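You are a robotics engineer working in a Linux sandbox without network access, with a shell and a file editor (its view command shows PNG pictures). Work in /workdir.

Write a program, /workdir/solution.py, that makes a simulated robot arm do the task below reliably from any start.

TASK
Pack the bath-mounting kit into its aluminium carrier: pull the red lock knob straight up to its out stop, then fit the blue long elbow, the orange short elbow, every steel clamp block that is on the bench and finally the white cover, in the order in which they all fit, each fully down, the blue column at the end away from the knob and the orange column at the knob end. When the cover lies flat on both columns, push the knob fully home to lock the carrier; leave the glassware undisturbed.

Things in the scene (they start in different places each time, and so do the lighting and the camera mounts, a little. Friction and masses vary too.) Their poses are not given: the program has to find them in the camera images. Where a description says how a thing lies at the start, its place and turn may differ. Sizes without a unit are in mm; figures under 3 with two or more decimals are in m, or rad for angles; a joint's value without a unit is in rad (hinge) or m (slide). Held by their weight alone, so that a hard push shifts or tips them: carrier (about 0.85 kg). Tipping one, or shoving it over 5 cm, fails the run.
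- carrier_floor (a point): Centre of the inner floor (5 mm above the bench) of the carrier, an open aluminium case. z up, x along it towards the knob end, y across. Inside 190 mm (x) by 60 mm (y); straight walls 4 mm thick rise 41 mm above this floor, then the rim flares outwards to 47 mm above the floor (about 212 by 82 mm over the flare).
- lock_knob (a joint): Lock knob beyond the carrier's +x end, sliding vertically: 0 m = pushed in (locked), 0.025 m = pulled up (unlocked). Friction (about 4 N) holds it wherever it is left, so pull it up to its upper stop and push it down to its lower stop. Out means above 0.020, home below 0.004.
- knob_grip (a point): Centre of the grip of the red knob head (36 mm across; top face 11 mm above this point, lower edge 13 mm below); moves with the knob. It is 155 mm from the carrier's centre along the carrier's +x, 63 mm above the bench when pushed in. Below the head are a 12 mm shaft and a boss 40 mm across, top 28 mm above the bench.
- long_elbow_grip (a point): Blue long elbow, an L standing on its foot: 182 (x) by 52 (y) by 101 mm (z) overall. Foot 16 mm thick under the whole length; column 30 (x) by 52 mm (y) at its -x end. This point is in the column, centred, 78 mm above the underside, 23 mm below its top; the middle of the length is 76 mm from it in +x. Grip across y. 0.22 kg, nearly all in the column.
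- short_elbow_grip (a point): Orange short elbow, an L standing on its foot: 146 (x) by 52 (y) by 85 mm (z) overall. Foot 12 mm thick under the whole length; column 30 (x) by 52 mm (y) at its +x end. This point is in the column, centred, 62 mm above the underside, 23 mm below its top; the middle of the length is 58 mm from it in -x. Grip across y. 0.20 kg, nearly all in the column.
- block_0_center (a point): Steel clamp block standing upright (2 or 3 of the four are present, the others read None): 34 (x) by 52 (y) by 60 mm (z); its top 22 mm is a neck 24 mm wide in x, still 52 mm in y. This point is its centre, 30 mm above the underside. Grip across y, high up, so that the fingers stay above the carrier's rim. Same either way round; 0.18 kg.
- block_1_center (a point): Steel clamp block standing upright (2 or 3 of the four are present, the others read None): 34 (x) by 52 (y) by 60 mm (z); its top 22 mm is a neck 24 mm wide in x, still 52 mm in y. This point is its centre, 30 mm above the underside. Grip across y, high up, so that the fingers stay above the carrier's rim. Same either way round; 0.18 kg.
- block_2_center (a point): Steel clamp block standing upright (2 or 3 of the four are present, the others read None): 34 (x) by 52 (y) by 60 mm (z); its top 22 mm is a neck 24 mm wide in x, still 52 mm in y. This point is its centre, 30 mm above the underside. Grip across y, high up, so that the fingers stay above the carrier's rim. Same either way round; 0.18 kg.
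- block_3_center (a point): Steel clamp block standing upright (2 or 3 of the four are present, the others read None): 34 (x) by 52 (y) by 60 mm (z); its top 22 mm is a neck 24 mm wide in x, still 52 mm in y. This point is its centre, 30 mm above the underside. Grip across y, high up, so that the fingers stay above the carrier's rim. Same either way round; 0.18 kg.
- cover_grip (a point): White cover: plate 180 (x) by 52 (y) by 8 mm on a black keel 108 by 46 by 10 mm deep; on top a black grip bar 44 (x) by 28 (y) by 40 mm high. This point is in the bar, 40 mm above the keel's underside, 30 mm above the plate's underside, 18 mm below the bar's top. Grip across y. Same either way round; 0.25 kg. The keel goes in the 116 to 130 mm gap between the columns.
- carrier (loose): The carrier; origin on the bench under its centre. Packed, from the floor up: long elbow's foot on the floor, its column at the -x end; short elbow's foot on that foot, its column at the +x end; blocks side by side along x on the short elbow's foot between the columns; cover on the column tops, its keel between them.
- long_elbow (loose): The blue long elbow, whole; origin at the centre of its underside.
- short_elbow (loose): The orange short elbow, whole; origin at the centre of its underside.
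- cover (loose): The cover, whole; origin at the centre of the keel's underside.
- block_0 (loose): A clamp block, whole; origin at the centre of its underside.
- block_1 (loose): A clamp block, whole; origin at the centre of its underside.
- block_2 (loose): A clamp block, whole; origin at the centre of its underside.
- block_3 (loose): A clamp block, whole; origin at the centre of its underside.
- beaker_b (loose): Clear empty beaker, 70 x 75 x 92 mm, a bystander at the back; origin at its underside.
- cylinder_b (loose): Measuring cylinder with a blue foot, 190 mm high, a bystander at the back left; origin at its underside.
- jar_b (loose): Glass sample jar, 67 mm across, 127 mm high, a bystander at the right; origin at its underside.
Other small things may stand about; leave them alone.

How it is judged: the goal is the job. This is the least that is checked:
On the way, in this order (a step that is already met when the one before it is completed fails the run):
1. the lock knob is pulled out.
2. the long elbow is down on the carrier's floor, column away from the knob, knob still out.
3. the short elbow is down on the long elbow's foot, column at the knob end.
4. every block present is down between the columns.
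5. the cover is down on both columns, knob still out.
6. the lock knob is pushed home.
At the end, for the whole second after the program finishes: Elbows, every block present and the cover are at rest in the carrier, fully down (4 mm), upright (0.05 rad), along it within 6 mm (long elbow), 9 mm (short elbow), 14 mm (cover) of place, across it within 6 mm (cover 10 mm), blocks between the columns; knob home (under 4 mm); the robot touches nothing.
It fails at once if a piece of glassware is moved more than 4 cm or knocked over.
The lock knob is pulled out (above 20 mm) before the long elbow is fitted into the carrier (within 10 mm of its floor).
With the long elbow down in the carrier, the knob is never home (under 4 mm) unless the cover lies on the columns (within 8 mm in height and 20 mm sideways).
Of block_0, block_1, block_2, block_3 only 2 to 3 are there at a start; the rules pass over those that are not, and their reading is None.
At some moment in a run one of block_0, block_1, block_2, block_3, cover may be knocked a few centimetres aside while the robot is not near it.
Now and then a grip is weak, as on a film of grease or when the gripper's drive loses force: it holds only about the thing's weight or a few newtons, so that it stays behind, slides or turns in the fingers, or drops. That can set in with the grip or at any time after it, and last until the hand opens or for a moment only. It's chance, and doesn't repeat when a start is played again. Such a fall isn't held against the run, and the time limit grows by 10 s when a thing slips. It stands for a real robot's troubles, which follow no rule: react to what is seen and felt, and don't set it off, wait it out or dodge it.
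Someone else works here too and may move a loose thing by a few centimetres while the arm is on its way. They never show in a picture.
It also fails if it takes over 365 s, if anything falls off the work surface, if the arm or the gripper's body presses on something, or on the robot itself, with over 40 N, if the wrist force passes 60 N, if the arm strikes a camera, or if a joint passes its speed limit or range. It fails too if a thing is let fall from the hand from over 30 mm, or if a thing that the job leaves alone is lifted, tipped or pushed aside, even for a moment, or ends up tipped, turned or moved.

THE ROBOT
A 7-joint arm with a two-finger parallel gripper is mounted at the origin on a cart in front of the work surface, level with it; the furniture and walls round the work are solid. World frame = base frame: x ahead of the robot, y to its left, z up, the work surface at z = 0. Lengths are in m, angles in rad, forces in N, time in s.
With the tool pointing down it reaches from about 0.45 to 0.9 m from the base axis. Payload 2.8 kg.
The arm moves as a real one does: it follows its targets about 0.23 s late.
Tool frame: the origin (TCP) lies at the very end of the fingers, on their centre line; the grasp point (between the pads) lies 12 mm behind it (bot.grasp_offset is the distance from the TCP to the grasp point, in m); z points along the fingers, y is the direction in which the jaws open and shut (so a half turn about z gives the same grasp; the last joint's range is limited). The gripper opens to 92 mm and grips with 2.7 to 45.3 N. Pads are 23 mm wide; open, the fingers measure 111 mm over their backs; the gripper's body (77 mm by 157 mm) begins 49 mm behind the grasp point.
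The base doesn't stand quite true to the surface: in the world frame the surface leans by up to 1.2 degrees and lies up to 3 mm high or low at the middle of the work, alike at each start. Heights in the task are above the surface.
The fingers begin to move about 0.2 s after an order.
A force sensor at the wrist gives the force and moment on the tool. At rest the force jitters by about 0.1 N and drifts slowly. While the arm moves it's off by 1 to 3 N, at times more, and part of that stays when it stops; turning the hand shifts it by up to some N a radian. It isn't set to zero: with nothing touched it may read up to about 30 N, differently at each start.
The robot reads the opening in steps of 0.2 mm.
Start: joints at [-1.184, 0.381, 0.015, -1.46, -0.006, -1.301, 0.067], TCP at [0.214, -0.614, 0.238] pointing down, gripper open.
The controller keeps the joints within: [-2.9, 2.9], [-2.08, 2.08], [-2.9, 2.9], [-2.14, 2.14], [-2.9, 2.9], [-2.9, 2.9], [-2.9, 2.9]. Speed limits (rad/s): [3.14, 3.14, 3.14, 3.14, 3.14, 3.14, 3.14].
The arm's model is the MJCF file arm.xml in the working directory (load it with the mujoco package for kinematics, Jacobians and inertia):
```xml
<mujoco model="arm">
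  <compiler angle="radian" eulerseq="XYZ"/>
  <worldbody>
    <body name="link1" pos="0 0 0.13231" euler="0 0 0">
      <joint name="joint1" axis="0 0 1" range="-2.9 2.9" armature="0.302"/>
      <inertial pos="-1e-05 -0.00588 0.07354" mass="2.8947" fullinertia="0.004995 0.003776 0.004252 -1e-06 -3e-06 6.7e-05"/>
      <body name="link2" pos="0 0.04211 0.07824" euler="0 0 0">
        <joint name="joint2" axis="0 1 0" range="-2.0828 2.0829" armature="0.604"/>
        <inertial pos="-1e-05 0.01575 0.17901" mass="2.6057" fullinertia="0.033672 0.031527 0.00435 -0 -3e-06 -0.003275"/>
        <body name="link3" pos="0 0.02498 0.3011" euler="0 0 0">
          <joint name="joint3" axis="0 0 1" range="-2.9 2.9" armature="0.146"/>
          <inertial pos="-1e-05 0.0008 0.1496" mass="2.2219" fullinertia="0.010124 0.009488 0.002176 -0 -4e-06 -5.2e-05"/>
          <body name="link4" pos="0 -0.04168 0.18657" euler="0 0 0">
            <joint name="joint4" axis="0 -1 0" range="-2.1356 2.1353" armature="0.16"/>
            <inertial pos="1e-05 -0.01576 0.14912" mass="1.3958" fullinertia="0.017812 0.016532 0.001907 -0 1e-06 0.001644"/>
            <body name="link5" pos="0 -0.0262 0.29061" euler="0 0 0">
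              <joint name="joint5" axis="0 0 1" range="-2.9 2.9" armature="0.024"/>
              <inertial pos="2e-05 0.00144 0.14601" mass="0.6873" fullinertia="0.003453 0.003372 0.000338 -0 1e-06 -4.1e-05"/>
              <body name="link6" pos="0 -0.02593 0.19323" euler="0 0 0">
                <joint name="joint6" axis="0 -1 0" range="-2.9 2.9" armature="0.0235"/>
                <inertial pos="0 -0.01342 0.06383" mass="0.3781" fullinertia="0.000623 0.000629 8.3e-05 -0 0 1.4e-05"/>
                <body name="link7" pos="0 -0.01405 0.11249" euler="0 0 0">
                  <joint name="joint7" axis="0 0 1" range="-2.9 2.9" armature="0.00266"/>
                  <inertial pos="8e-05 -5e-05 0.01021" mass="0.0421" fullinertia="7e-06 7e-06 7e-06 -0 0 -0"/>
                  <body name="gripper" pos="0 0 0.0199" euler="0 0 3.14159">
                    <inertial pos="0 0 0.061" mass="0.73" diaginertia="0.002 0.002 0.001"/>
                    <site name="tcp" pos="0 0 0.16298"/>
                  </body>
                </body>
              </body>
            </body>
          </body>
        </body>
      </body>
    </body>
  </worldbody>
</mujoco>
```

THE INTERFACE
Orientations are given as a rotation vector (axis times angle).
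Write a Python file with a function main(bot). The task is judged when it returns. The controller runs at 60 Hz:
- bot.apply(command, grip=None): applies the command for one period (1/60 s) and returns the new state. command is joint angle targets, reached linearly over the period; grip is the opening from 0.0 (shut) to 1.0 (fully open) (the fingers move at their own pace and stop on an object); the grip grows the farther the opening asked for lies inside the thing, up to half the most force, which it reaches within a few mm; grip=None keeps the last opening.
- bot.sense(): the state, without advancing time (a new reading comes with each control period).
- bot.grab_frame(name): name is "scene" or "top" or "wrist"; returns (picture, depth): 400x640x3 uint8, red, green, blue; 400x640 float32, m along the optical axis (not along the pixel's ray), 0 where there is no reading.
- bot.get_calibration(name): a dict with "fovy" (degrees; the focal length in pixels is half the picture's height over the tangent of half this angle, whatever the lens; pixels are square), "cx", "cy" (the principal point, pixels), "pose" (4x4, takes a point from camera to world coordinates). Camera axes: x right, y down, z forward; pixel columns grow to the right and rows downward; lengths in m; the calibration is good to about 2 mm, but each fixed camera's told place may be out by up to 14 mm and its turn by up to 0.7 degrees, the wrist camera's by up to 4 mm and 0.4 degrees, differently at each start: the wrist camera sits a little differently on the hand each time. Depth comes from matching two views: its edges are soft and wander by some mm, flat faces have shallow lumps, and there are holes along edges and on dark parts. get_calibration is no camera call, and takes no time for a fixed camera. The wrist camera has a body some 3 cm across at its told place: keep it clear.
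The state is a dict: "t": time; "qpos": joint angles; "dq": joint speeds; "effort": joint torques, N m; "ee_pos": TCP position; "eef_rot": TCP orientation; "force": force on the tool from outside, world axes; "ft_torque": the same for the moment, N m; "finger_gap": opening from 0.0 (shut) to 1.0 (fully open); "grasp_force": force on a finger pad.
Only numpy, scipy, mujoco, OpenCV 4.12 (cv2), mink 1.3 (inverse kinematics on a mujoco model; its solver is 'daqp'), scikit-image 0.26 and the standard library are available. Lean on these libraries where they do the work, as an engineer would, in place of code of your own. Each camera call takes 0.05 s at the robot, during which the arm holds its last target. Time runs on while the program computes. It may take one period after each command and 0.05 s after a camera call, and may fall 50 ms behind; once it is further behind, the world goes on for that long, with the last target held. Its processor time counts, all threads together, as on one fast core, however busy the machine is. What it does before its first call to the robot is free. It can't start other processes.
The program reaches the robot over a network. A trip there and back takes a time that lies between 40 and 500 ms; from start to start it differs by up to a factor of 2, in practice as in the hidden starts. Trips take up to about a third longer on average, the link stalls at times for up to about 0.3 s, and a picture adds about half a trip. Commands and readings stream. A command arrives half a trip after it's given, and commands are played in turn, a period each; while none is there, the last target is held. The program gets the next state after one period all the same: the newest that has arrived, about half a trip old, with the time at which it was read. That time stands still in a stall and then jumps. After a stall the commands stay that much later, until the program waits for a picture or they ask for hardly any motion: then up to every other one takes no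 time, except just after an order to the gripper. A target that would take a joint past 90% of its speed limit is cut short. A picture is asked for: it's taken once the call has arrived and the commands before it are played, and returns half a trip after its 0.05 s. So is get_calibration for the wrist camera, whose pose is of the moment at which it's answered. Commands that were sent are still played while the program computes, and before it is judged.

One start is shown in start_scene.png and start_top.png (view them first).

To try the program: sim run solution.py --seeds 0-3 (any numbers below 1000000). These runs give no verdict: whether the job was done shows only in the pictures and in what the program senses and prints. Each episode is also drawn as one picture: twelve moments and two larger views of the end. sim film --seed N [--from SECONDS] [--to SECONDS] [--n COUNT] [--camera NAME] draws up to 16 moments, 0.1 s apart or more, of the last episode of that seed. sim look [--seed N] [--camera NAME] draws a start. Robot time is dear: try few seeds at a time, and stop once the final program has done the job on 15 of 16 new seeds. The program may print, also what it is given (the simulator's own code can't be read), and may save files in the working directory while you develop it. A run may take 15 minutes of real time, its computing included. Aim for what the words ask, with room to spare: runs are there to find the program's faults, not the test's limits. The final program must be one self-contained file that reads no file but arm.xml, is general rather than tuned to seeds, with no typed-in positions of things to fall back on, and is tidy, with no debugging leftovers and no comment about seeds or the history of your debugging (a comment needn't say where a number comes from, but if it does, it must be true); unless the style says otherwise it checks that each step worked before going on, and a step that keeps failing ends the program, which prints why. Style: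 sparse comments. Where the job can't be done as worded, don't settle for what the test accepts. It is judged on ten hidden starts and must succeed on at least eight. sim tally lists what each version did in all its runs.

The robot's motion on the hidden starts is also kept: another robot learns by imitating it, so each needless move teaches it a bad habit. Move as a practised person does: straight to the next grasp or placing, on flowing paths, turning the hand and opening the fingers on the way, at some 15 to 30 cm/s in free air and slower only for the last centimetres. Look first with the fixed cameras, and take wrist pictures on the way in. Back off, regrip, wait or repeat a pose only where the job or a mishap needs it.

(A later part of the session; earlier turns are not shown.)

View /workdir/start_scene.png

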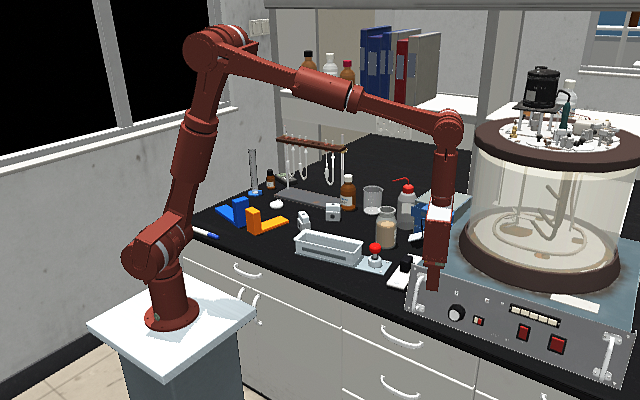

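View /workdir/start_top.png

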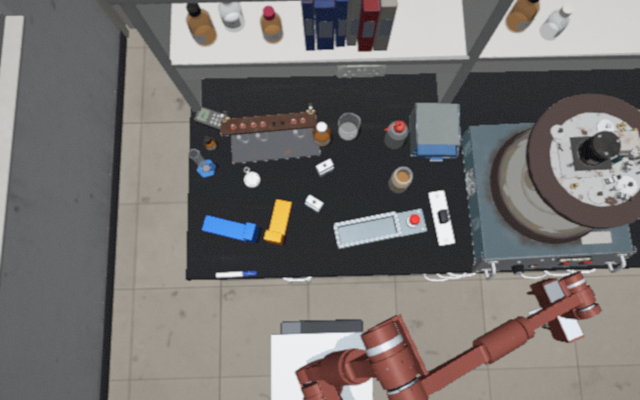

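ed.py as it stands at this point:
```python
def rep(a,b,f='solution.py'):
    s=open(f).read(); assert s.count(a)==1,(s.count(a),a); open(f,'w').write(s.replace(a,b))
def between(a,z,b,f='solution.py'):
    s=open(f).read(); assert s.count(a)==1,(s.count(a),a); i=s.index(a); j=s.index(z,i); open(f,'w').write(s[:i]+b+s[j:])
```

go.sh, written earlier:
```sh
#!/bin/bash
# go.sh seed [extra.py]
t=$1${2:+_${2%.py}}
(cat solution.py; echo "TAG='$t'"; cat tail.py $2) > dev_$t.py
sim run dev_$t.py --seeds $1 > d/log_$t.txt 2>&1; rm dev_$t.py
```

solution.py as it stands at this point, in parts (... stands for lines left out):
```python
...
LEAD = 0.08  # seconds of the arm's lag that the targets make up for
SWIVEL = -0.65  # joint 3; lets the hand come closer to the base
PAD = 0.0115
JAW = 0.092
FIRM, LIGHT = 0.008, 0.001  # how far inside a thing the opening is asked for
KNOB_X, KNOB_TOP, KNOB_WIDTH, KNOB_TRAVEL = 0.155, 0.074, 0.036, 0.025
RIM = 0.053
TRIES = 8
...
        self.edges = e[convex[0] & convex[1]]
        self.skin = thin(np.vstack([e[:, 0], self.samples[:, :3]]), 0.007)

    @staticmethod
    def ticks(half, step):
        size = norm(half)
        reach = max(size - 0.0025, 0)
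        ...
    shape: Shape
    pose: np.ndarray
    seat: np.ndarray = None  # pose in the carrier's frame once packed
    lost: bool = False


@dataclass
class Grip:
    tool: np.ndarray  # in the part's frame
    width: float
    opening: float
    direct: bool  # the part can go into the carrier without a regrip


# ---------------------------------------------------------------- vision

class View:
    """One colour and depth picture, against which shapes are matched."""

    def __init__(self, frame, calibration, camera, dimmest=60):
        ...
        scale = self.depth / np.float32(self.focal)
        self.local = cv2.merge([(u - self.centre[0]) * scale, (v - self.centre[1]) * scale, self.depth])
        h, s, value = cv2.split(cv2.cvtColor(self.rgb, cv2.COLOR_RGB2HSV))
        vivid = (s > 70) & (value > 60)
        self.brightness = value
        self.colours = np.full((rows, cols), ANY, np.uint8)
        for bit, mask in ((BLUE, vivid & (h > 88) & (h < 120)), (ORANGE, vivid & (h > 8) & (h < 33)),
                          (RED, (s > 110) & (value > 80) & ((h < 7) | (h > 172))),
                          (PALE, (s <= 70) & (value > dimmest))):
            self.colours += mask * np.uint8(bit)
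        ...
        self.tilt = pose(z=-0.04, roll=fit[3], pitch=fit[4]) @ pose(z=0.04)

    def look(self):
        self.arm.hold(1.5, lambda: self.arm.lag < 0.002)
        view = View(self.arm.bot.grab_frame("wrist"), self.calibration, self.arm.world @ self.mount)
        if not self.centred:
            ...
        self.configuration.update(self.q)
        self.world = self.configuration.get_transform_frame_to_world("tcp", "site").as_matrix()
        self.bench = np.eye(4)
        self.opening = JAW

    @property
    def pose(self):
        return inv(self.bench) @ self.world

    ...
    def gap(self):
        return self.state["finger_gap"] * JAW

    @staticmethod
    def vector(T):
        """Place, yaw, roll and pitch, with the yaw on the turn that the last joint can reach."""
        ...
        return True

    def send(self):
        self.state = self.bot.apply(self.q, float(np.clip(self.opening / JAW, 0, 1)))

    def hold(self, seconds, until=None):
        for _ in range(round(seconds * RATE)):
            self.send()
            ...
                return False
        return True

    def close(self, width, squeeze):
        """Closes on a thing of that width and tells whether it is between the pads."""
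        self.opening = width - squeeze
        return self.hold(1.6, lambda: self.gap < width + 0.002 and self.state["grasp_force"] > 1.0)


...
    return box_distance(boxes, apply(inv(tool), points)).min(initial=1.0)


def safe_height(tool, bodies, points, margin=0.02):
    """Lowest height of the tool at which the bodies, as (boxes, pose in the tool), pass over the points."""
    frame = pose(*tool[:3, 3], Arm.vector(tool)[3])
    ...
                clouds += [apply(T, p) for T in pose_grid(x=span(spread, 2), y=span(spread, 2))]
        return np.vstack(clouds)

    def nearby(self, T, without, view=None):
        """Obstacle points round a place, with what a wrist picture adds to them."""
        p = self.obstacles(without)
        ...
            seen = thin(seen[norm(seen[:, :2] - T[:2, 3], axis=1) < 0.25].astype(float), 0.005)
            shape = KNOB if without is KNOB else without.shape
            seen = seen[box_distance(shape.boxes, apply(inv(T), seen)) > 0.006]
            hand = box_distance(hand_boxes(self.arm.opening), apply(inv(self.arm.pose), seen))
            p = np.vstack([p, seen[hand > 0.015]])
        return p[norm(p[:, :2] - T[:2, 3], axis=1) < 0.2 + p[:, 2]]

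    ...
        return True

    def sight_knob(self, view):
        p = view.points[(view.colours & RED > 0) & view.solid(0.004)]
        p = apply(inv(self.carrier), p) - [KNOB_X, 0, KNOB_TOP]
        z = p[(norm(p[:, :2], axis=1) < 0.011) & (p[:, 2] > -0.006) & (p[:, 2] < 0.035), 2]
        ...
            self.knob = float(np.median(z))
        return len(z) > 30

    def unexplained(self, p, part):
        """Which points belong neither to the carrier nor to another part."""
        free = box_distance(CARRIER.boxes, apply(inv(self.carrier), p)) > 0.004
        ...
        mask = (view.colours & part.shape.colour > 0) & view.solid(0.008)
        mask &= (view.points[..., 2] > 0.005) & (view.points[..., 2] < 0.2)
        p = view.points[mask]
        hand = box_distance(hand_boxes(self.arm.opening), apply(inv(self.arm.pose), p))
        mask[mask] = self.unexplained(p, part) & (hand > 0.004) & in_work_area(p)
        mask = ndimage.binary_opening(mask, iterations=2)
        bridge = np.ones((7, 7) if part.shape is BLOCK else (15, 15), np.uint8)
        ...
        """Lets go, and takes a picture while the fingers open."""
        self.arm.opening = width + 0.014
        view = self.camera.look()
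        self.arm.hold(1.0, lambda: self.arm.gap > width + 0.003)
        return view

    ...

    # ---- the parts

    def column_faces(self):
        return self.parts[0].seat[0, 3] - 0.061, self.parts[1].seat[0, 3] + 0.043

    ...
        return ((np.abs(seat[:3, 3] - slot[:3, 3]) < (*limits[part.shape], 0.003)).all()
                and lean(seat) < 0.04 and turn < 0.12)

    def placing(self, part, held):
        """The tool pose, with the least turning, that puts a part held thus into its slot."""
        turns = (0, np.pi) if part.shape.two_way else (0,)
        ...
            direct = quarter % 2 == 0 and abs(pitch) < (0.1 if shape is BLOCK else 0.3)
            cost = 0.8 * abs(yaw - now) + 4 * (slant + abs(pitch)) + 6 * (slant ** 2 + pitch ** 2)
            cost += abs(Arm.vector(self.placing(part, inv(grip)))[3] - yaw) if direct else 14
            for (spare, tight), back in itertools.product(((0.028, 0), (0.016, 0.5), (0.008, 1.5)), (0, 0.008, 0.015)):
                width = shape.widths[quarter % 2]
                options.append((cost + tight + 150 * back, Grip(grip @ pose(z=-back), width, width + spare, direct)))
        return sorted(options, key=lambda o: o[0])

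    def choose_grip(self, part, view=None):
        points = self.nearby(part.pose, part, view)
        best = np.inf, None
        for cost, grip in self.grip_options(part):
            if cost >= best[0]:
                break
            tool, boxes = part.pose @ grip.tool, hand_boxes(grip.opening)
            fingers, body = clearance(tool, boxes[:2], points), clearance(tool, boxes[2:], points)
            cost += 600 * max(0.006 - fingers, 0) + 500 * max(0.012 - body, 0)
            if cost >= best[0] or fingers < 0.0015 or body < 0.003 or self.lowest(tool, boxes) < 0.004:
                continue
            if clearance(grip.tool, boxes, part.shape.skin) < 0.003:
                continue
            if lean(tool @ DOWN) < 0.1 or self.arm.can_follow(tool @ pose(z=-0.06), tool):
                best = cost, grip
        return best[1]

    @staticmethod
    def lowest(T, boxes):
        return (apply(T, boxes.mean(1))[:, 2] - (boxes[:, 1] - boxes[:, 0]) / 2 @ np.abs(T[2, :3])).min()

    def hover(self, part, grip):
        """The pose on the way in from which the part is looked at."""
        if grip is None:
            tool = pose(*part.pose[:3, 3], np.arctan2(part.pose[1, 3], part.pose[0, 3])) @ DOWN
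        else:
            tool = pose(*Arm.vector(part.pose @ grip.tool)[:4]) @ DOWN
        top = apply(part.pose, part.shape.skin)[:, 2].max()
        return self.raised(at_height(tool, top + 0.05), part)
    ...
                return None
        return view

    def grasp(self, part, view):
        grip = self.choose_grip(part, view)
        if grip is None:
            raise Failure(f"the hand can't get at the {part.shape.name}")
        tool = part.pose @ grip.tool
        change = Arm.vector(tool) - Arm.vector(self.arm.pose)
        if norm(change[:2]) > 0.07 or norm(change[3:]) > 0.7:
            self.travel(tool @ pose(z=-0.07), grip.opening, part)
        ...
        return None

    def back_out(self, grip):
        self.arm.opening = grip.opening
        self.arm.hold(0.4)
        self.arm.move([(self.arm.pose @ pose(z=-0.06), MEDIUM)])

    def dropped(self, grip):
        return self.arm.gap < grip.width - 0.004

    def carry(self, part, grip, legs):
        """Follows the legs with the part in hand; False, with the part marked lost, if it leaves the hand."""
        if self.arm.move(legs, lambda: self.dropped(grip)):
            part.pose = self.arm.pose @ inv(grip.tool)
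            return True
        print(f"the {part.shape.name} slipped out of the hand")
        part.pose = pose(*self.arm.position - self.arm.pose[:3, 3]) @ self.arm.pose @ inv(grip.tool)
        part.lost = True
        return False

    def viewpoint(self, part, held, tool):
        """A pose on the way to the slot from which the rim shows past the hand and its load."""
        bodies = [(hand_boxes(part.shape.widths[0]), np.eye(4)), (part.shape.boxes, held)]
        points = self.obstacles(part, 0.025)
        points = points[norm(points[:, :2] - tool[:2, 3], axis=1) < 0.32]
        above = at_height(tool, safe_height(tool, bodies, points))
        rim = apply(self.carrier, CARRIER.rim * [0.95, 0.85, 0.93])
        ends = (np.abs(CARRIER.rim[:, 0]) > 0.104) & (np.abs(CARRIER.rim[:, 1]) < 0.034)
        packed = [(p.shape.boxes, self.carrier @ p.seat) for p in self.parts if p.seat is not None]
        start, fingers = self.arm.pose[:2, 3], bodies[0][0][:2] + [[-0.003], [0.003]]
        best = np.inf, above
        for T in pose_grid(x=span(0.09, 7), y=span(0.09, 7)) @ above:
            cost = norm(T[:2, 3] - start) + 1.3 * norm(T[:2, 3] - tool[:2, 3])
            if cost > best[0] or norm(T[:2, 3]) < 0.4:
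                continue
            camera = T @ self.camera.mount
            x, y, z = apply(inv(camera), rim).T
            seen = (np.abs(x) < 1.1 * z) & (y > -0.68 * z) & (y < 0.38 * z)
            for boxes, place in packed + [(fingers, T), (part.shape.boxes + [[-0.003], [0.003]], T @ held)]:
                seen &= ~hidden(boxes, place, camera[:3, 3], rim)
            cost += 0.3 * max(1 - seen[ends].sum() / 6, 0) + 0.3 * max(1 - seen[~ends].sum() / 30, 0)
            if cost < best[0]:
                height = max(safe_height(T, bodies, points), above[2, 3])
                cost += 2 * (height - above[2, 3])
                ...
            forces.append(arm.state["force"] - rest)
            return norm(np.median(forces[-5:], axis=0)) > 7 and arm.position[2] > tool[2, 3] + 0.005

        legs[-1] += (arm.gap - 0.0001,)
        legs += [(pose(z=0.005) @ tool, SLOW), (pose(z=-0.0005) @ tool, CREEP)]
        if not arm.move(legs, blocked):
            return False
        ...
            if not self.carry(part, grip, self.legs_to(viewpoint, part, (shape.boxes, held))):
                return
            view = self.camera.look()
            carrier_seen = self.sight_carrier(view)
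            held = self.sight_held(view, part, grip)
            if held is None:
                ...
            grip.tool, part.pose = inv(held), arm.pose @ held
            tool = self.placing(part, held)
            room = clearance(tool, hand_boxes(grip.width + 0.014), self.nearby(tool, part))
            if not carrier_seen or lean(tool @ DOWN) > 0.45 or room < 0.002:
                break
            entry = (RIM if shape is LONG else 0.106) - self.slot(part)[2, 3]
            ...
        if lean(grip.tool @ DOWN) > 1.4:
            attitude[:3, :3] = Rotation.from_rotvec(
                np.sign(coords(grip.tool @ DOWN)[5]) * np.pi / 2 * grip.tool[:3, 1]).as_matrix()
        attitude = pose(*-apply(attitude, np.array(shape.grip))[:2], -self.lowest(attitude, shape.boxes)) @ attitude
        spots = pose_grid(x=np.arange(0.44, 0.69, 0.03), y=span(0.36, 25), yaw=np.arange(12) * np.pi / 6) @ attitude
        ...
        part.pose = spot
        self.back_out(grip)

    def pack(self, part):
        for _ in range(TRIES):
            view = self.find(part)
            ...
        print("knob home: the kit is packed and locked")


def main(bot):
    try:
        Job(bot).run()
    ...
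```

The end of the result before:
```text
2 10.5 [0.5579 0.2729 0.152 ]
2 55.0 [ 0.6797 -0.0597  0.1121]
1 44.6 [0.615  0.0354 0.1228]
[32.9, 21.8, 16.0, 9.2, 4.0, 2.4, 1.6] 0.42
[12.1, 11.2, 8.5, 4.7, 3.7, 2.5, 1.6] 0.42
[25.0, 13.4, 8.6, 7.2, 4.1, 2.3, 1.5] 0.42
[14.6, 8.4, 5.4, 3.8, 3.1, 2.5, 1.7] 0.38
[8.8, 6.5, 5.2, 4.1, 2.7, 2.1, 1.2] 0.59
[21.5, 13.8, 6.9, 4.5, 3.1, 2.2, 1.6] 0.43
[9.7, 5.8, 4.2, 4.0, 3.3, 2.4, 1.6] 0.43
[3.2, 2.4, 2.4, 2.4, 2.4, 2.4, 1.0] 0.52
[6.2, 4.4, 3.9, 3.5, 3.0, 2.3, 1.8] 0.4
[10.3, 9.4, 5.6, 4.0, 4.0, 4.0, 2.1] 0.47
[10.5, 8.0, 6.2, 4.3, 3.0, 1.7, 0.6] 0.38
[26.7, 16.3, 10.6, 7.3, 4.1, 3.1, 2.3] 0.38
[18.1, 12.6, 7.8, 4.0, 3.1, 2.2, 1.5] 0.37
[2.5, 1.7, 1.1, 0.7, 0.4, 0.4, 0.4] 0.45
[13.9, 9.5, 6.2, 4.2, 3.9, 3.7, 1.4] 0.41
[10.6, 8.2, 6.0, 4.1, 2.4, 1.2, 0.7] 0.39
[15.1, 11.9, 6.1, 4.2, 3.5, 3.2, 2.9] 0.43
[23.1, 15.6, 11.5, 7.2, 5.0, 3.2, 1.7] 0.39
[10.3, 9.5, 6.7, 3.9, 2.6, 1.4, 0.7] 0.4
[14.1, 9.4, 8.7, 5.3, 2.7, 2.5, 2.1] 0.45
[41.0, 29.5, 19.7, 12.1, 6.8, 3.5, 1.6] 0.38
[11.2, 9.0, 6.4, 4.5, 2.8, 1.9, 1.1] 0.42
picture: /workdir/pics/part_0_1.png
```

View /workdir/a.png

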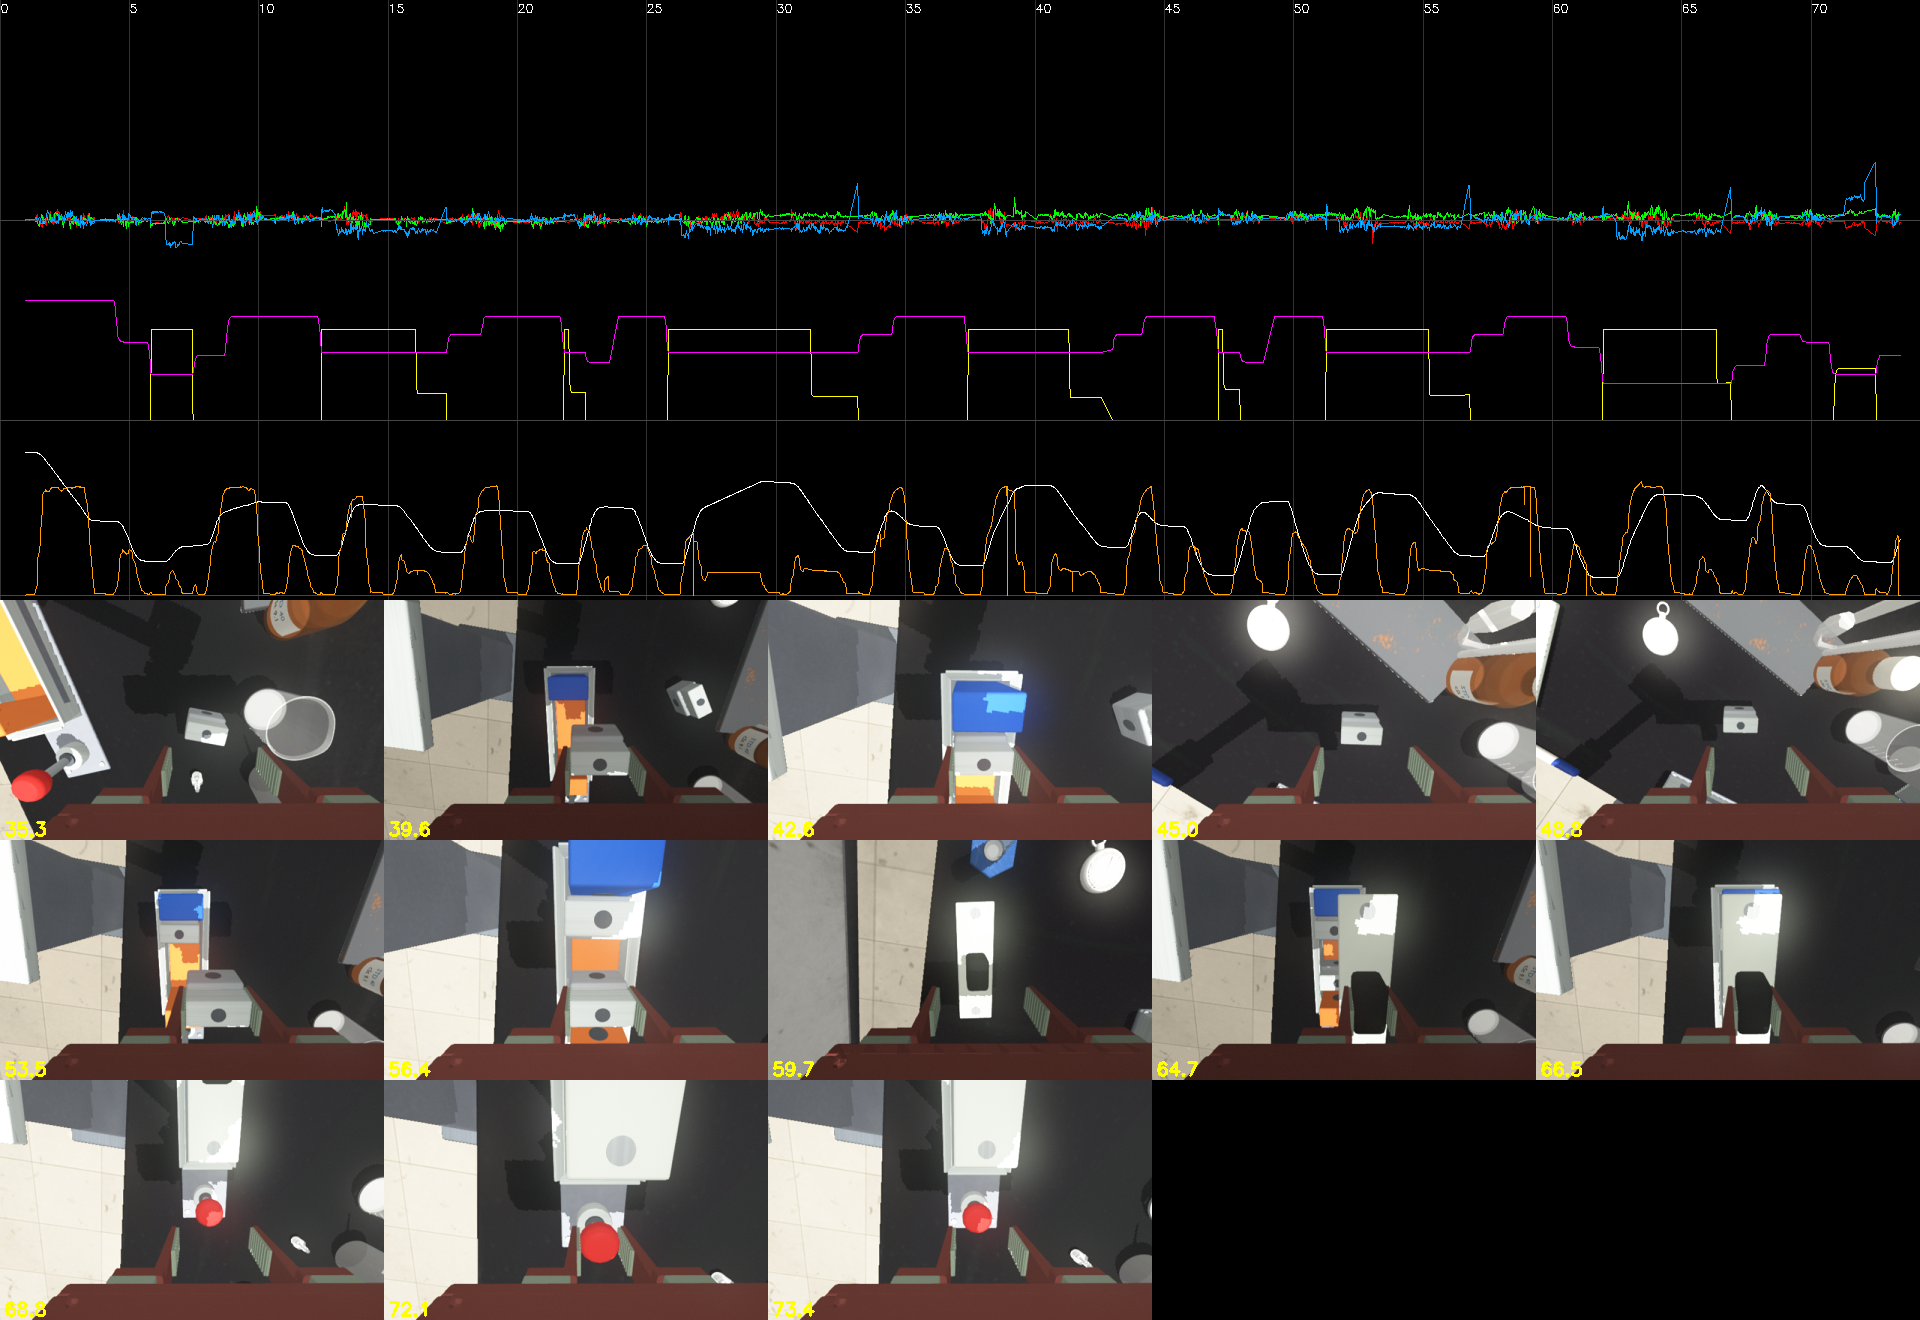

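```bash
cd /workdir; python - <<'E'
from ed import *
rep("vivid = (s > 70) & (value > 60)","vivid = (s > 50) & (value > dimmest)")
rep("(RED, (s > 110) & (value > 80) & ((h < 7) | (h > 172)))","(RED, vivid & ((h < 7) | (h > 170)))")
rep("view.points[(view.colours & RED > 0) & view.solid(0.004)]","view.points[(view.points[..., 2] > RIM) & view.solid(0.004)]")
rep("self.arm.hold(1.5, lambda: self.arm.lag < 0.002)","self.arm.hold(1.5, lambda: self.arm.lag < 0.003)")
rep("    lost: bool = False\n","    lost: bool = False\n    tries: int = 0\n")
rep("JAW = 0.092\n","JAW = 0.092\nFULL_GRIP = 21.0\n")
rep('''            hand = box_distance(hand_boxes(self.arm.opening), apply(inv(self.arm.pose), seen))
            p = np.vstack([p, seen[hand > 0.015]])''','''            p = np.vstack([p, seen[self.off_hand(seen)]])''')
rep('''        hand = box_distance(hand_boxes(self.arm.opening), apply(inv(self.arm.pose), p))
        mask[mask] = self.unexplained(p, part) & (hand > 0.004) &''','''        mask[mask] = self.unexplained(p, part) & self.off_hand(p) &''')
rep('''    def nearby(self''','''    def off_hand(self, p):
        return box_distance(boxes_mm((-25, 40, -95, 95, -200, 12)), apply(inv(self.arm.pose), p)) > 0

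    def nearby(self''')
rep('''    def unexplained(self''','''    def sight_packed(self, view):
        """Refits the packed parts. A block or cover that no longer sits well counts as loose again."""
        packed = [p for p in self.parts if p.seat is not None]
        for part in reversed(packed):
            shape, T = part.shape, self.carrier @ part.seat
            if shape is BLOCK:
                shifts = span(0.06, 61)
                for other in packed:
                    if other.shape is BLOCK and other is not part:
                        apart = other.seat[0, 3] - part.seat[0, 3]
                        shifts = shifts[(apart - shifts) * np.sign(apart) > 0.02]
                poses = self.carrier @ pose(x=shifts) @ part.seat
                T = poses[(view.score(shape, poses, 0.003) - 1.5 * np.abs(shifts)).argmax()]
            part.pose = view.refine(shape, T, (0, 1))
            match, miss = view.agreement(shape, part.pose[None], 0.004)
            if match > 0.08 and miss < 0.3 * match:
                part.seat = inv(self.carrier) @ part.pose
            elif shape.two_way and miss > 0.06 + 0.4 * match:
                part.lost = True
        for part in sorted(packed, key=lambda p: (not p.lost, -p.seat[0, 3])):
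            if part.lost or (part.shape is BLOCK and not self.leaves_room(part, part.seat[0, 3])):
                print(f"a packed {part.shape.name} has been knocked out of place")
                part.seat = None
                return False
        return True

    def unexplained(self''')
between("    def column_faces","    def placing",'''    def gaps(self, centres):
        """The free stretches between the columns and blocks at these centres, and how many blocks each takes."""
        faces = [self.parts[0].seat[0, 3] - 0.061, *np.add.outer(sorted(centres), [-0.017, 0.017]).ravel(),
                 self.parts[1].seat[0, 3] + 0.043]
        return [(lo, hi, int((hi - lo - 0.003) / 0.0365)) for lo, hi in np.reshape(faces, (-1, 2))]

    def other_blocks(self, part):
        """Centres of the other blocks that are packed, and the number still loose."""
        others = [p for p in self.parts if p.shape is BLOCK and p is not part]
        return [p.seat[0, 3] for p in others if p.seat is not None], sum(p.seat is None for p in others)

    def leaves_room(self, part, x):
        centres, loose = self.other_blocks(part)
        return sum(gap[2] for gap in self.gaps(centres + [x])) >= loose

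    def slot(self, part):
        """Where the part belongs, in the carrier's frame."""
        if part.shape is LONG:
            return pose(-0.0005, 0, 0.005)
        if part.shape is SHORT:
            return pose(0.018 + self.parts[0].seat[0, 3] / 2, 0, 0.021)
        if part.shape is COVER:
            return pose(np.mean(self.gaps([])[0][:2]), 0, 0.096)
        centres, loose = self.other_blocks(part)
        lo, hi, takes = max(self.gaps(centres), key=lambda gap: gap[1] - gap[0])
        count = np.clip(takes, 1, loose + 1)
        return pose(lo + (hi - lo - 0.034 * count) / (count + 1) + 0.017, 0, 0.033)

    def seated(self, part, T):
        """Whether a part at T is fully down in its place and leaves room for the rest."""
        seat = inv(self.carrier) @ T
        along, across, high = np.abs(seat[:3, 3] - self.slot(part)[:3, 3])
        aligned = abs(seat[0, 0]) > 0.97 if part.shape.two_way else seat[0, 0] > 0.99
        if part.shape is BLOCK:
            in_place = abs(seat[0, 3]) < 0.053 and self.leaves_room(part, seat[0, 3])
        else:
            in_place = along < (0.0055 if part.shape is LONG else 0.0085)
        return in_place and aligned and across < 0.0055 and high < 0.003 and lean(seat) < 0.04

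''')
rep('''            for (spare, tight), back in itertools.product(((0.028, 0), (0.016, 0.5), (0.008, 1.5)), (0, 0.008, 0.015)):
                width = shape.widths[quarter % 2]
                options.append((cost + tight + 150 * back, Grip(grip @ pose(z=-back), width, width + spare, direct)))
''','''            width = shape.widths[quarter % 2]
            for back in (0, 0.008, 0.014, 0.019):
                shallow = grip.copy()
                shallow[:3, 3] -= back * grip[:3, 2]
                options += [(cost + awkward + 200 * back, Grip(shallow, width, width + spare, aside, direct))
                            for spare, aside, awkward in APPROACHES]
''')
rep("TRIES = 8\n","""TRIES = 8
# ways of bringing the fingers round a part: spare opening, sideways offset, cost
APPROACHES = ((0.028, 0, 0), (0.016, 0, 0.5), (0.008, 0, 1.5), (0.02, 0.006, 2), (0.02, -0.006, 2),
              (0.032, 0.012, 3), (0.032, -0.012, 3))
""")
rep("    opening: float\n","    opening: float\n    aside: float  # the hand's offset along the jaws, which closing takes up\n")
rep("    direct: bool  # the part can go into the carrier without a regrip\n","""    direct: bool  # the part can go into the carrier without a regrip

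    def on(self, part):
        T = part.pose @ self.tool
        T[:3, 3] += self.aside * T[:3, 1]
        return T
""")
between("    def choose_grip","    @staticmethod\n    def lowest",'''    def choose_grip(self, part, view=None):
        points = self.nearby(part.pose, part, view)
        centre = apply(part.pose, np.array(part.shape.grip))
        close, high = points[norm(points - centre, axis=1) < 0.1], points[points[:, 2] > centre[2]]
        best = np.inf, None
        for cost, grip in self.grip_options(part):
            if cost >= best[0]:
                break
            tool, boxes = grip.on(part), hand_boxes(grip.opening)
            fingers = clearance(tool, boxes[:2], close)
            cost += 600 * max(0.006 - fingers, 0)
            if cost >= best[0] or fingers < 0.0015 or lowest(tool, boxes) < 0.004:
                continue
            body = clearance(tool, boxes[2:], high)
            cost += 500 * max(0.012 - body, 0)
            if cost >= best[0] or body < 0.003 or clearance(inv(part.pose) @ tool, boxes, part.shape.skin) < 0.003:
                continue
            if lean(tool @ DOWN) < 0.1 or self.arm.can_follow(tool @ pose(z=-0.06), tool):
                best = cost, grip
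        return best[1]

''')
between("    @staticmethod\n    def lowest","    def hover","")
rep("def safe_height(",'''def lowest(T, boxes):
    return (apply(T, boxes.mean(1))[:, 2] - (boxes[:, 1] - boxes[:, 0]) / 2 @ np.abs(T[2, :3])).min()


def safe_height(''')
s=open('solution.py').read().replace("self.lowest(","lowest(");open('solution.py','w').write(s)
between("            tool = pose(*Arm.vector(part.pose @ grip.tool)","    def grasp(",'''            tool = pose(*Arm.vector(grip.on(part))[:4]) @ DOWN
        tool = at_height(tool, apply(part.pose, part.shape.skin)[:, 2].max() + 0.045)
        room = clearance(tool, hand_boxes(0.08), self.nearby(tool, part))
        return tool if room > 0.008 else self.raised(tool, part)

    def find(self, part):
        """Brings the hand close over the part. Returns a wrist picture that shows it, or None."""
        view = self.search(part) if part.lost else None
        for _ in range(2):
            hover = self.hover(part, self.choose_grip(part, view))
            if view and (norm(hover[:3, 3] - self.arm.pose[:3, 3]) < 0.06 or self.seated(part, part.pose)):
                break
            self.travel(hover, 0.08, part)
            view = self.camera.look()
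            if not self.sight(view, part):
                print(f"the {part.shape.name} isn't where it was")
                return None
        return view

''')
rep("        tool = part.pose @ grip.tool\n        change","        tool = grip.on(part)\n        change")
between("    def carry(","    def viewpoint",'''    def carry(self, part, grip, legs):
        """Follows the legs with the part in hand; False, with the part marked lost, if it leaves the hand."""
        arm, start = self.arm, self.arm.pose
        resting = lowest(part.pose, part.shape.boxes) < 0.003

        def weak_at_lift_off():
            return resting and arm.weakened and norm(arm.pose[:3, 3] - start[:3, 3]) < 0.025

        for _ in range(3):
            if arm.move(legs, lambda: self.dropped(grip) or weak_at_lift_off()):
                part.pose = arm.pose @ inv(grip.tool)
                return True
            if self.dropped(grip):
                break
            print(f"the grip on the {part.shape.name} feels weak; gripping it again")
            arm.opening = arm.gap - EASE
            arm.move([(start, 0.1)])
            arm.open(grip.width, grip.opening)
            arm.close(grip.width, FIRM)
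        print(f"the {part.shape.name} slipped out of the hand")
        part.pose = pose(*arm.position - arm.pose[:3, 3]) @ arm.pose @ inv(grip.tool)
        part.lost = True
        return False

''')
rep("KNOB_X, KNOB_TOP, KNOB_W","EASE = 0.00015  # asked for inside the gap of a firm grip, this leaves a light one\nKNOB_X, KNOB_TOP, KNOB_W")
rep("        legs[-1] += (arm.gap - 0.0001,)\n","        if not arm.weakened:\n            legs[-1] += (arm.gap - EASE,)\n")
rep('''        self.opening = JAW

''','''        self.opening = JAW
        self.peak_grip = 0.0

''')
rep('''    @staticmethod
    def vector(T):''','''    @property
    def weakened(self):
        return self.state["grasp_force"] < min(self.peak_grip - 1.5, FULL_GRIP)

    @staticmethod
    def vector(T):''')
rep("float(np.clip(self.opening / JAW, 0, 1)))\n","float(np.clip(self.opening / JAW, 0, 1)))\n        self.peak_grip = max(self.peak_grip, self.state[\"grasp_force\"])\n")
rep("        self.opening = width - squeeze\n","        self.opening, self.peak_grip = width - squeeze, 0.0\n")
rep('''    def close(self, width''','''    def open(self, width, opening):
        self.opening = opening
        self.hold(1.2, lambda: self.gap > width + 0.003)

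    def close(self, width''')
rep("self.arm.hold(1.0, lambda: self.arm.gap > width + 0.003)","self.arm.open(width, self.arm.opening)")
rep('''        self.arm.opening = grip.opening
        self.arm.hold(0.4)
''','''        self.arm.open(grip.width, grip.opening)
''')
rep("carrier_seen = self.sight_carrier(view)","ready = self.sight_carrier(view) and self.sight_packed(view)")
rep("if not carrier_seen or","if not ready or")
rep('''        start, fingers = self.arm''','''        sides, ends = np.flatnonzero(~ends), np.flatnonzero(ends)
        corners = pose_grid(x=span(0.014, 3), y=span(0.019, 2), z=[BLOCK.top])[:, :3, 3]
        tops = [apply(place, corners) for boxes, place in packed if boxes is part.shape.boxes]
        marks = np.vstack([rim] + tops)
        start, fingers = self.arm''')
rep("apply(inv(camera), rim).T","apply(inv(camera), marks).T")
rep("camera[:3, 3], rim)","camera[:3, 3], marks)")
rep("seen[~ends].sum() / 30, 0)\n","seen[sides].sum() / 30, 0)\n            cost += 0.1 * (~seen[len(rim):].reshape(-1, 2, 3).any(1)).sum()\n")
between("    def pack(self","def main(",'''    def try_packing(self, part):
        part.tries += 1
        if part.tries > TRIES:
            raise Failure(f"the {part.shape.name} isn't packed after {TRIES} tries")
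        view = self.find(part)
        if view is None:
            return
        if self.seated(part, part.pose):
            part.seat = inv(self.carrier) @ part.pose
        elif grip := self.grasp(part, view):
            (self.insert if grip.direct else self.set_down)(part, grip)
        if part.seat is not None:
            print(f"{part.shape.name} packed")

    def next_part(self):
        """Of the kind that is due, one that is astray in the carrier or lost, else the nearest."""
        def urgency(part):
            x, y, _ = np.abs(apply(inv(self.carrier), part.pose[:3, 3]))
            return ((LONG, SHORT, BLOCK, COVER).index(part.shape), x > 0.11 or y > 0.045, not part.lost,
                    norm(part.pose[:2, 3] - self.arm.pose[:2, 3]))

        return min((p for p in self.parts if p.seat is None), key=urgency, default=None)

    def run(self):
        self.set_knob(KNOB_TRAVEL, self.approach_knob())
        print("knob out")
        while True:
            while part := self.next_part():
                self.try_packing(part)
            view = self.approach_knob()
            if self.sight_packed(view):
                break
        self.set_knob(0.0, view)
        self.arm.move([(pose(z=0.06) @ self.arm.pose, MEDIUM)])
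        print("knob home: the kit is packed and locked")


''')
rep("def main(bot):","_wrap(Job,'sight_packed',lambda r,j,v:print('  .packed',r,*['%s %s'%(_c(inv(j.carrier)@p.pose)[:2],_ag(v,p.shape,p.pose)) for p in j.parts if p.seat is not None]))\ndef main(bot):",'tail.py')
E
cat > many.sh <<'E'
#!/bin/bash
printf '%s\n' "$@" | xargs -P4 -n1 ./go.sh
for s in "$@"; do grep -v '  \.[a-z]\|packed$\|printed\|^1 run\|drawn\|knob out' d/log_$s.txt; done
E
chmod +x many.sh; time ./many.sh 2 4 6 9; grep -h '\.packed\|\.seat' d/log_{2,4,6,9}.txt
```

```text
seed 2: ran (80.85 s, 0.56 s of it while the program computed)
  peaks (forces smoothed over 0.04 s; joint_speed as a share of its limit): {'wrist_N': 14.67, 'joint_speed': 0.65}; upsets: ['long_elbow was moved 19 mm at 10.5 s', 'cover knocked at 58.7 s']
     55.4 the grip on the block feels weak; gripping it again
     79.0 knob home: the kit is packed and locked
seed 4: ran (75.7 s, 0.63 s of it while the program computed)
  peaks (forces smoothed over 0.04 s; joint_speed as a share of its limit): {'wrist_N': 25.35, 'joint_speed': 0.65}
     74.0 knob home: the kit is packed and locked
seed 6: ran (81.26 s, 0.43 s of it while the program computed)
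  peaks (forces smoothed over 0.04 s; joint_speed as a share of its limit): {'wrist_N': 17.82, 'joint_speed': 0.55}; upsets: ['block_0 knocked at 20.4 s']
     79.4 knob home: the kit is packed and locked
seed 9: ran (78.18 s, 0.51 s of it while the program computed)
  peaks (forces smoothed over 0.04 s; joint_speed as a share of its limit): {'wrist_N': 15.93, 'joint_speed': 0.61}; upsets: ['long_elbow was moved 22 mm at 9.2 s', 'cover knocked at 40.4 s']
     76.4 knob home: the kit is packed and locked
     16.1   .packed True
     19.2   .seat long elbow [-1.3 -0.2  4.5  0.1 -0.1  0.2] 0.33/0.01
     27.2   .packed True [-1.3 -0.2] 0.24/0.02
     31.0   .seat short elbow [16.7  0.2 20.9 -0.1  0.   0.3] 0.39/0.00
     37.3   .packed True [-1.3 -0.2] 0.00/0.00 [16.8  0. ] 0.82/0.04
     40.9   .seat block [-40.5   0.3  32.7 180.   -0.3  -0.3] 0.87/0.04
     47.0   .packed True [-2.9  0.8] 0.08/0.00 [17.   0.6] 0.76/0.00 [-40.9   1.4] 0.74/0.06
     50.9   .seat block [  -1.5    0.2   32.7 -179.7    0.3    0.2] 0.87/0.04
     59.5   .packed True [ 0.2 -0.9] 0.08/0.00 [20.3  0.6] 0.54/0.00 [ 0.6 -1.7] 0.80/0.08 [-37.2  -0.3] 0.46/0.01
     63.0   .seat block [  41.    -0.1   32.7 -179.     0.1    0.6] 0.43/0.00
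     69.9   .packed True [-3.  -0.3] 0.10/0.00 [17.1  0.3] 0.14/0.00 [38.  -0.7] 0.35/0.08 [-2.5 -0. ] 0.45/0.01 [-40.8   0.5] 0.38/0.00
     72.3   .seat cover [  -1.9    0.4   95.5 -179.5    0.3    0.3] 0.57/0.02
     74.1   .packed True [-3.  -0.3] 0.00/0.00 [17.   2.2] 0.26/0.01 [-3.1 -0.3] 0.17/0.00 [38.  -0.7] 0.00/0.00 [-2.5 -0. ] 0.00/0.00 [-40.8   0.5] 0.00/0.00
     14.2   .packed True
     17.1   .seat long elbow [-0.8  0.4  4.6  0.1  0.2  0.2] 0.33/0.00
     24.9   .packed True [-0.8  1.4] 0.31/0.01
     28.3   .seat short elbow [17.9  0.5 20.3 -0.1  0.2 -0.2] 0.37/0.00
     34.3   .packed True [-1.2 -0.7] 0.05/0.00 [18.  -0.2] 0.73/0.04
     37.6   .seat block [ -27.     0.7   32.8 -178.8   -0.3   -0.8] 0.88/0.03
     55.9   .packed True [-2.9  0.3] 0.25/0.00 [17.2  0.2] 0.17/0.00 [-27.5   1.2] 0.78/0.10
     59.2   .seat block [  25.    -0.1   32.6 -179.9   -0.1    0.4] 0.84/0.07
     65.4   .packed True [-1.7  0.5] 0.14/0.00 [18.1  0.5] 0.13/0.00 [23.9 -0.3] 0.42/0.06 [-25.7  -0. ] 0.36/0.12
     67.4   .seat cover [ -0.7  -2.2  95.9 178.3  -0.4   0.1] 0.53/0.04
     69.2   .packed True [-1.7  0.5] 0.00/0.00 [18.1  0.5] 0.00/0.00 [-0.4  1.9] 0.34/0.00 [23.9 -0.3] 0.00/0.00 [-25.7  -0. ] 0.00/0.00
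     15.8   .packed True
     19.0   .seat long elbow [-0.4 -0.   4.9  0.  -0.  -0.1] 0.84/0.01
     26.1   .packed True [-0.4 -0.8] 0.29/0.00
     29.7   .seat short elbow [18.1 -0.1 20.5  0.1 -0.1 -0.3] 0.46/0.00
     36.7   .packed True [-0.4 -0.8] 0.00/0.01 [17.5 -0.2] 0.86/0.02
     40.1   .seat block [ -39.6   -0.    32.7 -179.9    0.1   -0.3] 0.86/0.05
     46.7   .packed True [0.4 0. ] 0.25/0.00 [17.8 -0.4] 0.23/0.01 [-39.8   0.7] 0.79/0.00
     50.1   .seat block [-0.2  0.8 32.8  0.1  0.2 -0.4] 0.68/0.00
     59.9   .packed True [-0.1  0.2] 0.08/0.01 [17.4 -0.2] 0.55/0.00 [-40.2   0.2] 0.75/0.03 [-3.4  1.9] 0.68/0.14
     63.7   .seat block [  38.1    0.2   32.8 -180.     0.2    0.6] 0.45/0.02
     70.5   .packed True [-0.3 -0.3] 0.02/0.00 [16.4 -0.3] 0.14/0.00 [37.1 -0.7] 0.35/0.03 [-40.6   0.6] 0.32/0.00 [-1.9  1.9] 0.41/0.00
     72.9   .seat cover [ -0.9   0.3  95.7 179.7   0.4  -0.1] 0.66/0.02
     74.7   .packed True [0.4 0. ] 0.00/0.00 [17.7 -0.8] 0.23/0.00 [ 1.6 -0.8] 0.16/0.01 [37.1 -0.7] 0.00/0.00 [-40.6   0.6] 0.00/0.00 [-1.9  1.9] 0.00/0.00
     14.4   .packed True
     17.4   .seat long elbow [-0.5 -0.2  4.9  0.3 -0.2  0. ] 0.38/0.00
     25.1   .packed True [-0.5  0.7] 0.44/0.00
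     28.9   .seat short elbow [17.7 -0.5 20.8 -0.3 -0.3  0.1] 0.45/0.00
     35.2   .packed True [-0.5  0.7] 0.00/0.05 [16.9 -1.6] 0.80/0.02
     38.6   .seat block [-40.1   1.2  32.6   0.6   0.5   0.6] 0.85/0.05
     44.1   .packed True [-1.2  1.3] 0.09/0.00 [17.1 -1.4] 0.77/0.02 [-40.4   1.1] 0.79/0.08
     47.8   .seat block [  -1.7    1.1   32.7 -179.9   -0.3   -0.6] 0.85/0.06
     54.8   .packed True [-0.8 -0.7] 0.07/0.02 [17.  -1.3] 0.57/0.02 [-3.5  0.2] 0.84/0.06 [-40.5   1.1] 0.67/0.00
     58.6   .seat block [  37.6    1.8   32.7 -178.3   -0.9    0.8] 0.51/0.05
     67.7   .packed True [-0.5  0.9] 0.03/0.01 [16.2 -1.2] 0.14/0.00 [35.9  1.5] 0.41/0.00 [-2.9  0.6] 0.38/0.01 [-40.5   1.6] 0.33/0.00
     70.0   .seat cover [-1.1  0.7 95.3 -0.3 -0.2 -0.2] 0.60/0.02
     71.8   .packed True [-1.2  1.3] 0.01/0.00 [17.  -1.5] 0.27/0.00 [-0.6  0.6] 0.12/0.03 [37.9  1.5] 0.02/0.00 [-2.9  0.6] 0.00/0.00 [-40.5   1.6] 0.00/0.00

real	1m58.507s
user	0m0.150s
sys	0m0.082s
```

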